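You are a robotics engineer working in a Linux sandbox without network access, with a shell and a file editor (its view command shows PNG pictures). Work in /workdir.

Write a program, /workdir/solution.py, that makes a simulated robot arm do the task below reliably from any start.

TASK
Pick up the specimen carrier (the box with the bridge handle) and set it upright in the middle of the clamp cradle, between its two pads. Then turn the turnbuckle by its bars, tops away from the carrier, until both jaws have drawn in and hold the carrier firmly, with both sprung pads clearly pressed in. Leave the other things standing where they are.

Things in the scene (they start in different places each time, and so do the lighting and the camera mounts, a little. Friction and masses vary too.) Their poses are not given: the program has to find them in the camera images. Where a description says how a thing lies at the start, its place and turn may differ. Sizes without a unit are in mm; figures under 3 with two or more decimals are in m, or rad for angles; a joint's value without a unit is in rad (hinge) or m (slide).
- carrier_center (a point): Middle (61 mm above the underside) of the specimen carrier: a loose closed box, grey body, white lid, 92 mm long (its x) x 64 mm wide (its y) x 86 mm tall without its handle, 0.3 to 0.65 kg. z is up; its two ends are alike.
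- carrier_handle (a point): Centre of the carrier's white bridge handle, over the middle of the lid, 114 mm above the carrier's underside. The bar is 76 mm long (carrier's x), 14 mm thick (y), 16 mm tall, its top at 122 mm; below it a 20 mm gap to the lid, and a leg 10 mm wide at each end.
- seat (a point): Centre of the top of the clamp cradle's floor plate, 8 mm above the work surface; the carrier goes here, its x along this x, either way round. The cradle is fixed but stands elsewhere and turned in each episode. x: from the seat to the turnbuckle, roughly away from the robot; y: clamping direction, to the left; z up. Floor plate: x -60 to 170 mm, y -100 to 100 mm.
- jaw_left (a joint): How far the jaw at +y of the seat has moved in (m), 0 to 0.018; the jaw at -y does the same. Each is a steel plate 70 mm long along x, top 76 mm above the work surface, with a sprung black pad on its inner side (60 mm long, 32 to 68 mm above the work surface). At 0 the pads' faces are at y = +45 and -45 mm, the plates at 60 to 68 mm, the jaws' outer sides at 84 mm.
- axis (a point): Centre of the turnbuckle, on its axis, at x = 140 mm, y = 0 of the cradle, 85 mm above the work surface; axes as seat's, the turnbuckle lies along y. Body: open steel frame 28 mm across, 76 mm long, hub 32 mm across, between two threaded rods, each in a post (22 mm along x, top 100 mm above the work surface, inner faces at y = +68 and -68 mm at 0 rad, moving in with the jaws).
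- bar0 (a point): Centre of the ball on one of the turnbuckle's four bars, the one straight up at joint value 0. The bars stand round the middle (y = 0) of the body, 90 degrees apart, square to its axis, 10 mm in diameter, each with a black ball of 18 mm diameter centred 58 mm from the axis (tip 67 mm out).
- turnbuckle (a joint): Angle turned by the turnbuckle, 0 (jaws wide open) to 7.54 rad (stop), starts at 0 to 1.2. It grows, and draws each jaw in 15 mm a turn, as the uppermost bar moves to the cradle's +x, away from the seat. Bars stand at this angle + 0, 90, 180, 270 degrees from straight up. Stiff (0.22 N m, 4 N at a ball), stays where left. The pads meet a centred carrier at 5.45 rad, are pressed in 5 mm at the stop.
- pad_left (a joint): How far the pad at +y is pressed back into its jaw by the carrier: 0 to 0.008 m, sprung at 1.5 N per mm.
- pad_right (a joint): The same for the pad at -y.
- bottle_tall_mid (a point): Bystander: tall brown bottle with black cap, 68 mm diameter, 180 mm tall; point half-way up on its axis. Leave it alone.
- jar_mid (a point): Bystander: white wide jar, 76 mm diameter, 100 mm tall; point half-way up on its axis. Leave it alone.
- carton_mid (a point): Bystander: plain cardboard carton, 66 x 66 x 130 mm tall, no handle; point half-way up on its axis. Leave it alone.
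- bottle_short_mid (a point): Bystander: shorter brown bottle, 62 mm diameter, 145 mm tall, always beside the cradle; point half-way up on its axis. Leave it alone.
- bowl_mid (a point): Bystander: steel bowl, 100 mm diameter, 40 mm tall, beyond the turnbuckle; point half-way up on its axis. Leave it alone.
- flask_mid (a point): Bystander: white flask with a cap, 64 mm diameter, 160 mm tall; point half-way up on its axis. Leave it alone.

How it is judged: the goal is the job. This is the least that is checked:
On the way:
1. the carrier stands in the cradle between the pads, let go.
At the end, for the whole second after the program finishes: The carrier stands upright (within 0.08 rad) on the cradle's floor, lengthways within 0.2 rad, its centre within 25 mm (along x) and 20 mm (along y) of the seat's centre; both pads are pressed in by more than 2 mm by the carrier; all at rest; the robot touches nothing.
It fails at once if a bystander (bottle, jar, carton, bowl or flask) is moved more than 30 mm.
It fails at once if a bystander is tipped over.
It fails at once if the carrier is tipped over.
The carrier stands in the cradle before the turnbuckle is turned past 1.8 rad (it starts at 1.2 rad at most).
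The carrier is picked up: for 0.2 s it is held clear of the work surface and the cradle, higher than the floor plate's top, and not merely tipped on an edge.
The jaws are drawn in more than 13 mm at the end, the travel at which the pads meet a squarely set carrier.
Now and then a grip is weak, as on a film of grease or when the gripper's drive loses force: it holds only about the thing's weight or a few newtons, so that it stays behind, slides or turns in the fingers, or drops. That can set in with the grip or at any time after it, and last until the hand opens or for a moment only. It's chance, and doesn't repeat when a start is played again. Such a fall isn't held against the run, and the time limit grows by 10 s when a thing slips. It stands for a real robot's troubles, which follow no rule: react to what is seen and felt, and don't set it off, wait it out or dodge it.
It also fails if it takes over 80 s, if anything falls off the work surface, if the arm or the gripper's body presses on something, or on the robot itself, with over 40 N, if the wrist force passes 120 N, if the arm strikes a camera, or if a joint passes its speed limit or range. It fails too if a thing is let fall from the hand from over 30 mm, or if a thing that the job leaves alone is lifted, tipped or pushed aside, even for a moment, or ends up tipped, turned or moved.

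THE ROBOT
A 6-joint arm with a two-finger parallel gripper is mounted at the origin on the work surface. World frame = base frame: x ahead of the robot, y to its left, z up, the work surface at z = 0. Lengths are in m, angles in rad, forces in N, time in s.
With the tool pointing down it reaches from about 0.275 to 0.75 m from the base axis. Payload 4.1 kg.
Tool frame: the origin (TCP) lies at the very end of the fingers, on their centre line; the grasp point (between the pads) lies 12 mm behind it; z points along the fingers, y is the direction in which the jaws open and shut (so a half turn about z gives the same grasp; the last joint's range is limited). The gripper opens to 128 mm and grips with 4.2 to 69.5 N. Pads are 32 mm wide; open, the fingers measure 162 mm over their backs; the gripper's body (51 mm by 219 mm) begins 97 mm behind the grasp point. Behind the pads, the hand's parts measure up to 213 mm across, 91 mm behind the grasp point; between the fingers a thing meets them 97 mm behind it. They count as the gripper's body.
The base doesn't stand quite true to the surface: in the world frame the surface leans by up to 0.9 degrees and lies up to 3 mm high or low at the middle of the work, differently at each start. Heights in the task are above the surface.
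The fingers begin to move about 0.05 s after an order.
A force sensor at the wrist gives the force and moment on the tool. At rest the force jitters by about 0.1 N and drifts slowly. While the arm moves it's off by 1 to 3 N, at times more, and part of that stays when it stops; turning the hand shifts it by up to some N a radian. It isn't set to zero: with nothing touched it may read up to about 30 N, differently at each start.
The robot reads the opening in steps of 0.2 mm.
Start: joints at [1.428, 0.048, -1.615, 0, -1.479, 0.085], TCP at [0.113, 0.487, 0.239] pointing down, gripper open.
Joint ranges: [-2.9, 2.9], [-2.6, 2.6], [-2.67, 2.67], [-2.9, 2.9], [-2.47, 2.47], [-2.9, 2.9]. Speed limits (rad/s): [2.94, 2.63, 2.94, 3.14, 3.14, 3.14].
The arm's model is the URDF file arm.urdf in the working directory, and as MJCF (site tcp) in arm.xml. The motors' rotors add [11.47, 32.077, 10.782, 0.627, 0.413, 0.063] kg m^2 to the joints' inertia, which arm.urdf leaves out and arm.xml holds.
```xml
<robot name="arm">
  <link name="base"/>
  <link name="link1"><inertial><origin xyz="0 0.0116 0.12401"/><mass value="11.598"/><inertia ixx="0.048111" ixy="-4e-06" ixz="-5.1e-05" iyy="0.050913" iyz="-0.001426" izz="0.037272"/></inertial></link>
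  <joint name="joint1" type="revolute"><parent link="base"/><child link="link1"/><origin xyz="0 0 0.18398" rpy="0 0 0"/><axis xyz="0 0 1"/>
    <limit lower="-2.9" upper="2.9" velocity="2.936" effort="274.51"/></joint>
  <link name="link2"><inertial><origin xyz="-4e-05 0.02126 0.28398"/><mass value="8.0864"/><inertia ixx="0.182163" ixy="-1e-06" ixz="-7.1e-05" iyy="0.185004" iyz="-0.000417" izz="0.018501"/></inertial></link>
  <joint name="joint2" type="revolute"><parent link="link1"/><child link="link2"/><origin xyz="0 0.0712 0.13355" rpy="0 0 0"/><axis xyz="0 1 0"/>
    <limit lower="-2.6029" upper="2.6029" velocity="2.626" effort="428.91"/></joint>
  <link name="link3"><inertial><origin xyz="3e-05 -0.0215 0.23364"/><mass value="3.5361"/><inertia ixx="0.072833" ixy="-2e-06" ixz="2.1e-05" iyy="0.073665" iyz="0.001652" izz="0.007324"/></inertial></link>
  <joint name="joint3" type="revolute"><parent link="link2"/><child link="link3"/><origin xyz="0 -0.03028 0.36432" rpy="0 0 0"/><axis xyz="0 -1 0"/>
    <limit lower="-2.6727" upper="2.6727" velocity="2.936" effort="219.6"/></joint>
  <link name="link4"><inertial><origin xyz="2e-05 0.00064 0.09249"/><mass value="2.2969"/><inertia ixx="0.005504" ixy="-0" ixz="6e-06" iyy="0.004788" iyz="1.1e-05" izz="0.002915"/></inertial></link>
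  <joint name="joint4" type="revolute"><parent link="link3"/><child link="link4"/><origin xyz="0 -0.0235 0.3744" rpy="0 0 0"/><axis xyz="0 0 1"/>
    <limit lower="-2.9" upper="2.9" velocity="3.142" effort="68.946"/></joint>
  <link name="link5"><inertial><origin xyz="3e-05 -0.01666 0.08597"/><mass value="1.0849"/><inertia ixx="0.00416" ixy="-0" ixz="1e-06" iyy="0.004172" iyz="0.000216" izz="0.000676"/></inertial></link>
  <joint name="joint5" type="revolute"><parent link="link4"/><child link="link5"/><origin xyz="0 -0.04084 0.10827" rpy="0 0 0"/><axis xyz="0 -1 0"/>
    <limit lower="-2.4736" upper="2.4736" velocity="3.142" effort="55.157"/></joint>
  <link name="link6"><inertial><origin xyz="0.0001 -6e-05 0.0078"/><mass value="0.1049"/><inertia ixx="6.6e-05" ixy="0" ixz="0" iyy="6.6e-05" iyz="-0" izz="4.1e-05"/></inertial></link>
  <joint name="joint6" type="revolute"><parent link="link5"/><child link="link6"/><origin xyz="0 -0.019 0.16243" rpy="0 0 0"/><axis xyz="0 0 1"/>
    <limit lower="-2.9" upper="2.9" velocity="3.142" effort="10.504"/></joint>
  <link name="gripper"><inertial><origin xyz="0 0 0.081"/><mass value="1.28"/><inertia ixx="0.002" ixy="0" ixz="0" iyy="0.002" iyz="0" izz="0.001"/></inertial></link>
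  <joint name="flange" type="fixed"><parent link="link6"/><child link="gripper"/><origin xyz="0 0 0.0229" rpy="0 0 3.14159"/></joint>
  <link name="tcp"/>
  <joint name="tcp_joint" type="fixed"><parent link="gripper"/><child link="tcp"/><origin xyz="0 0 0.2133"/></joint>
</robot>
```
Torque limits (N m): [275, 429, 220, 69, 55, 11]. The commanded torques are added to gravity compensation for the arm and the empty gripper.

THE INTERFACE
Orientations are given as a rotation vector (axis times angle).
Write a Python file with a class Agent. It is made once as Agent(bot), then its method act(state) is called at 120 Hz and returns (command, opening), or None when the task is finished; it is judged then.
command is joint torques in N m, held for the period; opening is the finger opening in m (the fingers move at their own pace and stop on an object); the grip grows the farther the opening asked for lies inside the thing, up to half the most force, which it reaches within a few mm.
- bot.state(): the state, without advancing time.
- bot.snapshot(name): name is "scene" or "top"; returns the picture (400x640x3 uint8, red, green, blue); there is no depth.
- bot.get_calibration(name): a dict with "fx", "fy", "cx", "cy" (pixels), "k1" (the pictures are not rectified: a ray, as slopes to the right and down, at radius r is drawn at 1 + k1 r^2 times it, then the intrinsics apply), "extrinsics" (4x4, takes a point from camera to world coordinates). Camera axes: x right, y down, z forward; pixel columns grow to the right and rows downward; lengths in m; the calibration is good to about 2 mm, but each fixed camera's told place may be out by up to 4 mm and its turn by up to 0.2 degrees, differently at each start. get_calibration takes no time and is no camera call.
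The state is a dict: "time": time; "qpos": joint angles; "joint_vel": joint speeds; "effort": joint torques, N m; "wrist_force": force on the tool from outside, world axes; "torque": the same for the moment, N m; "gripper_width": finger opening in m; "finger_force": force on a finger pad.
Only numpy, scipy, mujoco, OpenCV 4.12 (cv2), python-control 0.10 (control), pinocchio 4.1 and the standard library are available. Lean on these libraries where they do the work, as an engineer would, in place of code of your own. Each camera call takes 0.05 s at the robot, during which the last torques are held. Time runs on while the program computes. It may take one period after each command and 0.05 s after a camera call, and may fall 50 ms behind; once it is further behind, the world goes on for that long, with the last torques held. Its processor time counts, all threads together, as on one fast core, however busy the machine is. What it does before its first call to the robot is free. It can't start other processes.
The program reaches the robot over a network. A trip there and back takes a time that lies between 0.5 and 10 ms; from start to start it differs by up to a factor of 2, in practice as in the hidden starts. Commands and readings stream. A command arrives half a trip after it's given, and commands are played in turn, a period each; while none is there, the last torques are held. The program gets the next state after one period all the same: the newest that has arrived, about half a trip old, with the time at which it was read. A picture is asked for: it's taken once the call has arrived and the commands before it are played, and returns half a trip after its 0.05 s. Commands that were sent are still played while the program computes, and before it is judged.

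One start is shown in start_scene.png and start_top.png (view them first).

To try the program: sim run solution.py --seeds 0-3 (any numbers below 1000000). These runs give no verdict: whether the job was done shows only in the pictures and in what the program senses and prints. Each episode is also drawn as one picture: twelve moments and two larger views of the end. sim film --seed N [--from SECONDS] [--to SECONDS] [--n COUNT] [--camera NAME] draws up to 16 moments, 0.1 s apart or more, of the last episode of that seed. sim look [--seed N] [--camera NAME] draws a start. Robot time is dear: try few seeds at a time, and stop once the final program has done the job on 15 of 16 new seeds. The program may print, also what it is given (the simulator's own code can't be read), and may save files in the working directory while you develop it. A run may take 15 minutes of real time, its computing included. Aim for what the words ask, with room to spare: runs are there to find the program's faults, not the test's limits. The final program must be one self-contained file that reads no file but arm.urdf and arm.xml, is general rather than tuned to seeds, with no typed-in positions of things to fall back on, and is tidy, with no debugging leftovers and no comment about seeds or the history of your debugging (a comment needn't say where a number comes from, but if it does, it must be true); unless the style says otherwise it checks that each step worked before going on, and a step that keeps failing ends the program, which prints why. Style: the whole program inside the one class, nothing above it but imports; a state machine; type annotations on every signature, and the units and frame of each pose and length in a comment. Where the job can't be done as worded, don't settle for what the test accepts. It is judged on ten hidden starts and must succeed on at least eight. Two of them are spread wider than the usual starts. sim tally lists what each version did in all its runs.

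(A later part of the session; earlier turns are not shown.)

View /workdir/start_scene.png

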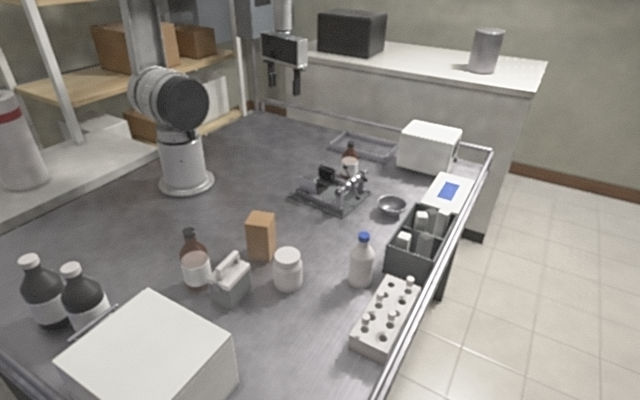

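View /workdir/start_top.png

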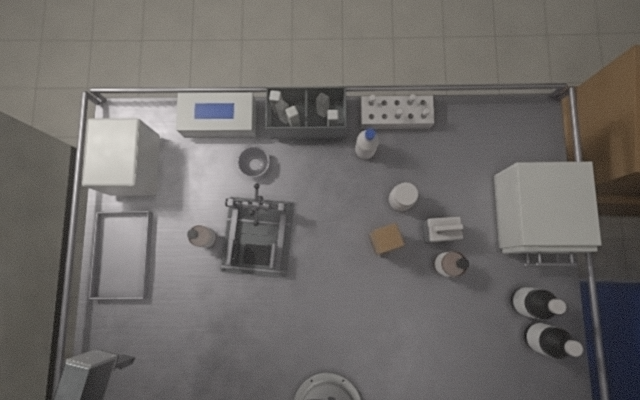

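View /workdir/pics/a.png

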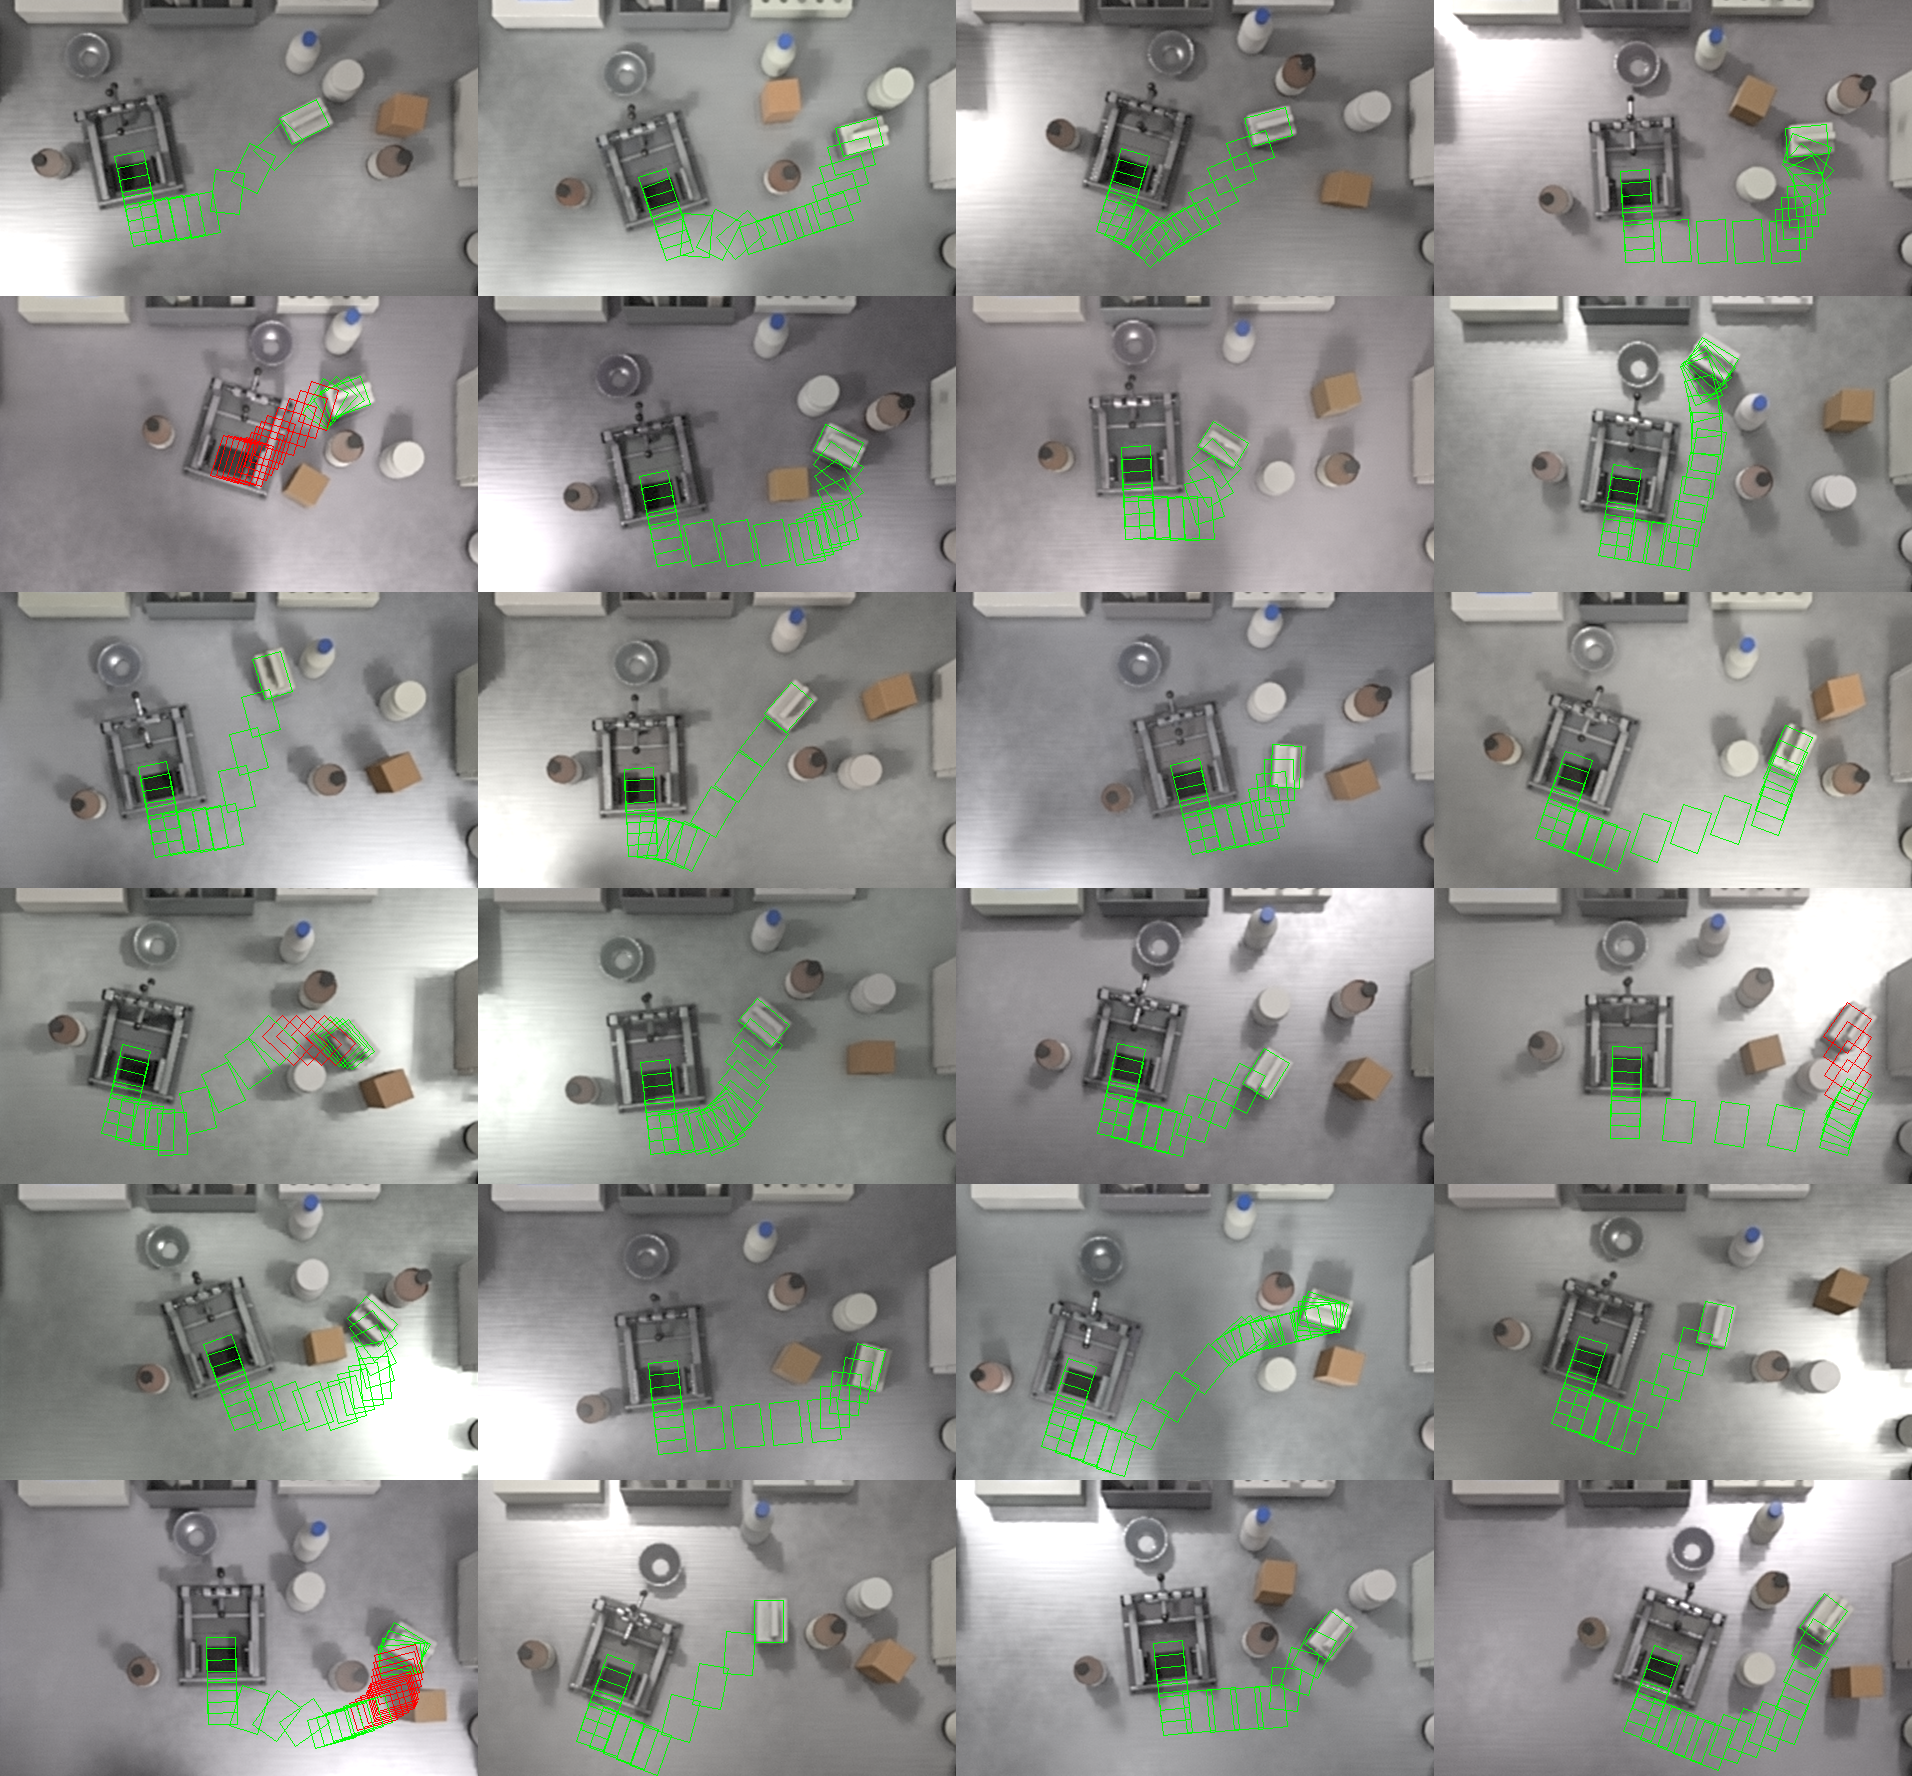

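```bash
cd /workdir; cat > dev/wrap.txt <<'E'

import pickle
Base=Agent
class Agent(Base):
    def __init__(s,bot):
        s.L=[];s.P=[];s.ev=[]
        class B:
            state=bot.state;get_calibration=bot.get_calibration
            def snapshot(n):
                i=bot.snapshot(n);s.P.append((n,i));return i
        super().__init__(B);np.set_printoptions(precision=4,suppress=True)
        for n in 'survey grasp carry centre set_down let_go inspect turn'.split():
            def w(f=getattr(s,'_'+n),n=n):
                s.ev.append((s.state['time'],n));r=yield from f()
                if n=='set_down':print('corr(cradle) mm',s._turned(s.correction,-s.cradle[3])[:3]*1e3,'surf %.1f'%(s.surface_z*1e3))
                if n=='inspect':print('seen',s._to_cradle(s.carrier),'angle %.2f'%s.angle,'score %.2f'%s.sc)
                return r
            setattr(s,'_'+n,w)
    def _find(s,*a,**k):
        r=super()._find(*a,**k);s.sc=r[1];return r
    def _touch(s,d,*a):
        r=yield from super()._touch(d,*a)
        if abs(d[2])<.5:print(' touch',None if r is None else ((s._to_cradle(r[0])[:3]*1e3).round(1),round(r[1],1)),end=';')
        return r
    def act(s,st):
        r=super().act(st);s.L.append(dict(st,target=s.target.copy(),hand=s._hand_pose()))
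        #INJECT
        if r is None:
            print(' '.join('%s@%.1f'%(n,t) for t,n in s.ev))
            c={n:s.bot.get_calibration(n) for n in('top','scene')};k='%.5f'%c['top']['extrinsics'][0,3];print('KEY',k)
            pickle.dump(dict(L=s.L,P=s.P,c=c,ev=s.ev,cradle=s.cradle,corr=s.correction,by=s.bystanders),open('/workdir/data/r_%s.pkl'%k,'wb'))
        return r
E
cat > dev/run.sh <<'E'
cd /workdir; cat solution.py dev/wrap.txt $2 > dev/logged.py; sim run dev/logged.py --seeds $1 | tee out.txt | grep -v KEY
python - <<'P'
import re,os
for b in re.split(r'(?m)^(?=seed \d+:)',open('out.txt').read()):
    m=re.search(r'seed (\d+):.*?KEY (\S+)',b,re.S)
    if m: os.rename(f'data/r_{m[2]}.pkl',f'data/r{m[1]}.pkl')
P
E
cat > dev/pl.py <<'E'
import pickle,sys,numpy as np,matplotlib.pyplot as P
d=pickle.load(open(f'/workdir/data/r{sys.argv[1]}.pkl','rb'));L=d['L']
if len(sys.argv)>2:L=[l for l in L if float(sys.argv[2])<l['time']<float(sys.argv[3])]
D={k:np.array([l[k] for l in L]) for k in L[0]};t=D['time'];f,a=P.subplots(5,1,figsize=(20,13),sharex=True)
a[0].plot(t,D['wrist_force']-D['wrist_force'][0]);a[1].plot(t[1:],1e3*(D['target'][:-1]-D['hand'][1:])[:,:3]);a[2].plot(t,D['hand'][:,:3]);a[3].plot(t,D['finger_force'],t,np.minimum(50,1e3*D['gripper_width']));a[4].plot(t,D['torque'])
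for x in a:x.grid()
for u,n in d['ev']:
    if t[0]<=u<=t[-1]:a[2].axvline(u,c='k');a[2].text(u,.3,n)
P.tight_layout();P.savefig('/workdir/pics/c.png')
E
time bash dev/run.sh 0; python dev/pl.py 0
```

View /workdir/pics/c.png

```text
seed 0: ran (45.07 s, 2.09 s of it while the program computed)
  peaks (forces smoothed over 0.04 s; joint_speed as a share of its limit): {'wrist_N': 19.04, 'joint_speed': 0.65}
  printed:
     touch (array([  0.2,  12. , 123.1]), 2.4); touch (array([ -0. , -15.1, 123.1]), 2.2);corr(cradle) mm [ 0.     -1.5495  4.338 ] surf 1.1
    seen [ 0.0045 -0.0007  0.008   0.    ] angle 0.37 score 0.70
     touch (array([ 83.6,  -2.1, 130. ]), 6.3);seen [ 0.0048 -0.0013  0.008   0.0056] angle 7.38 score 0.67
    41.0 s: the turnbuckle stalled early
    seen [ 0.0046 -0.0013  0.008   0.0096] angle 7.41 score 0.67
    Done: the carrier is clamped.
    survey@0.0 grasp@0.2 carry@7.1 centre@11.4 set_down@14.2 inspect@16.5 turn@18.5 inspect@35.1 turn@37.3 inspect@41.0
seed 0 drawn, picture: /workdir/pics/film_26_0.png
1 run

real	0m47.365s
user	0m0.068s
sys	0m0.034s
```

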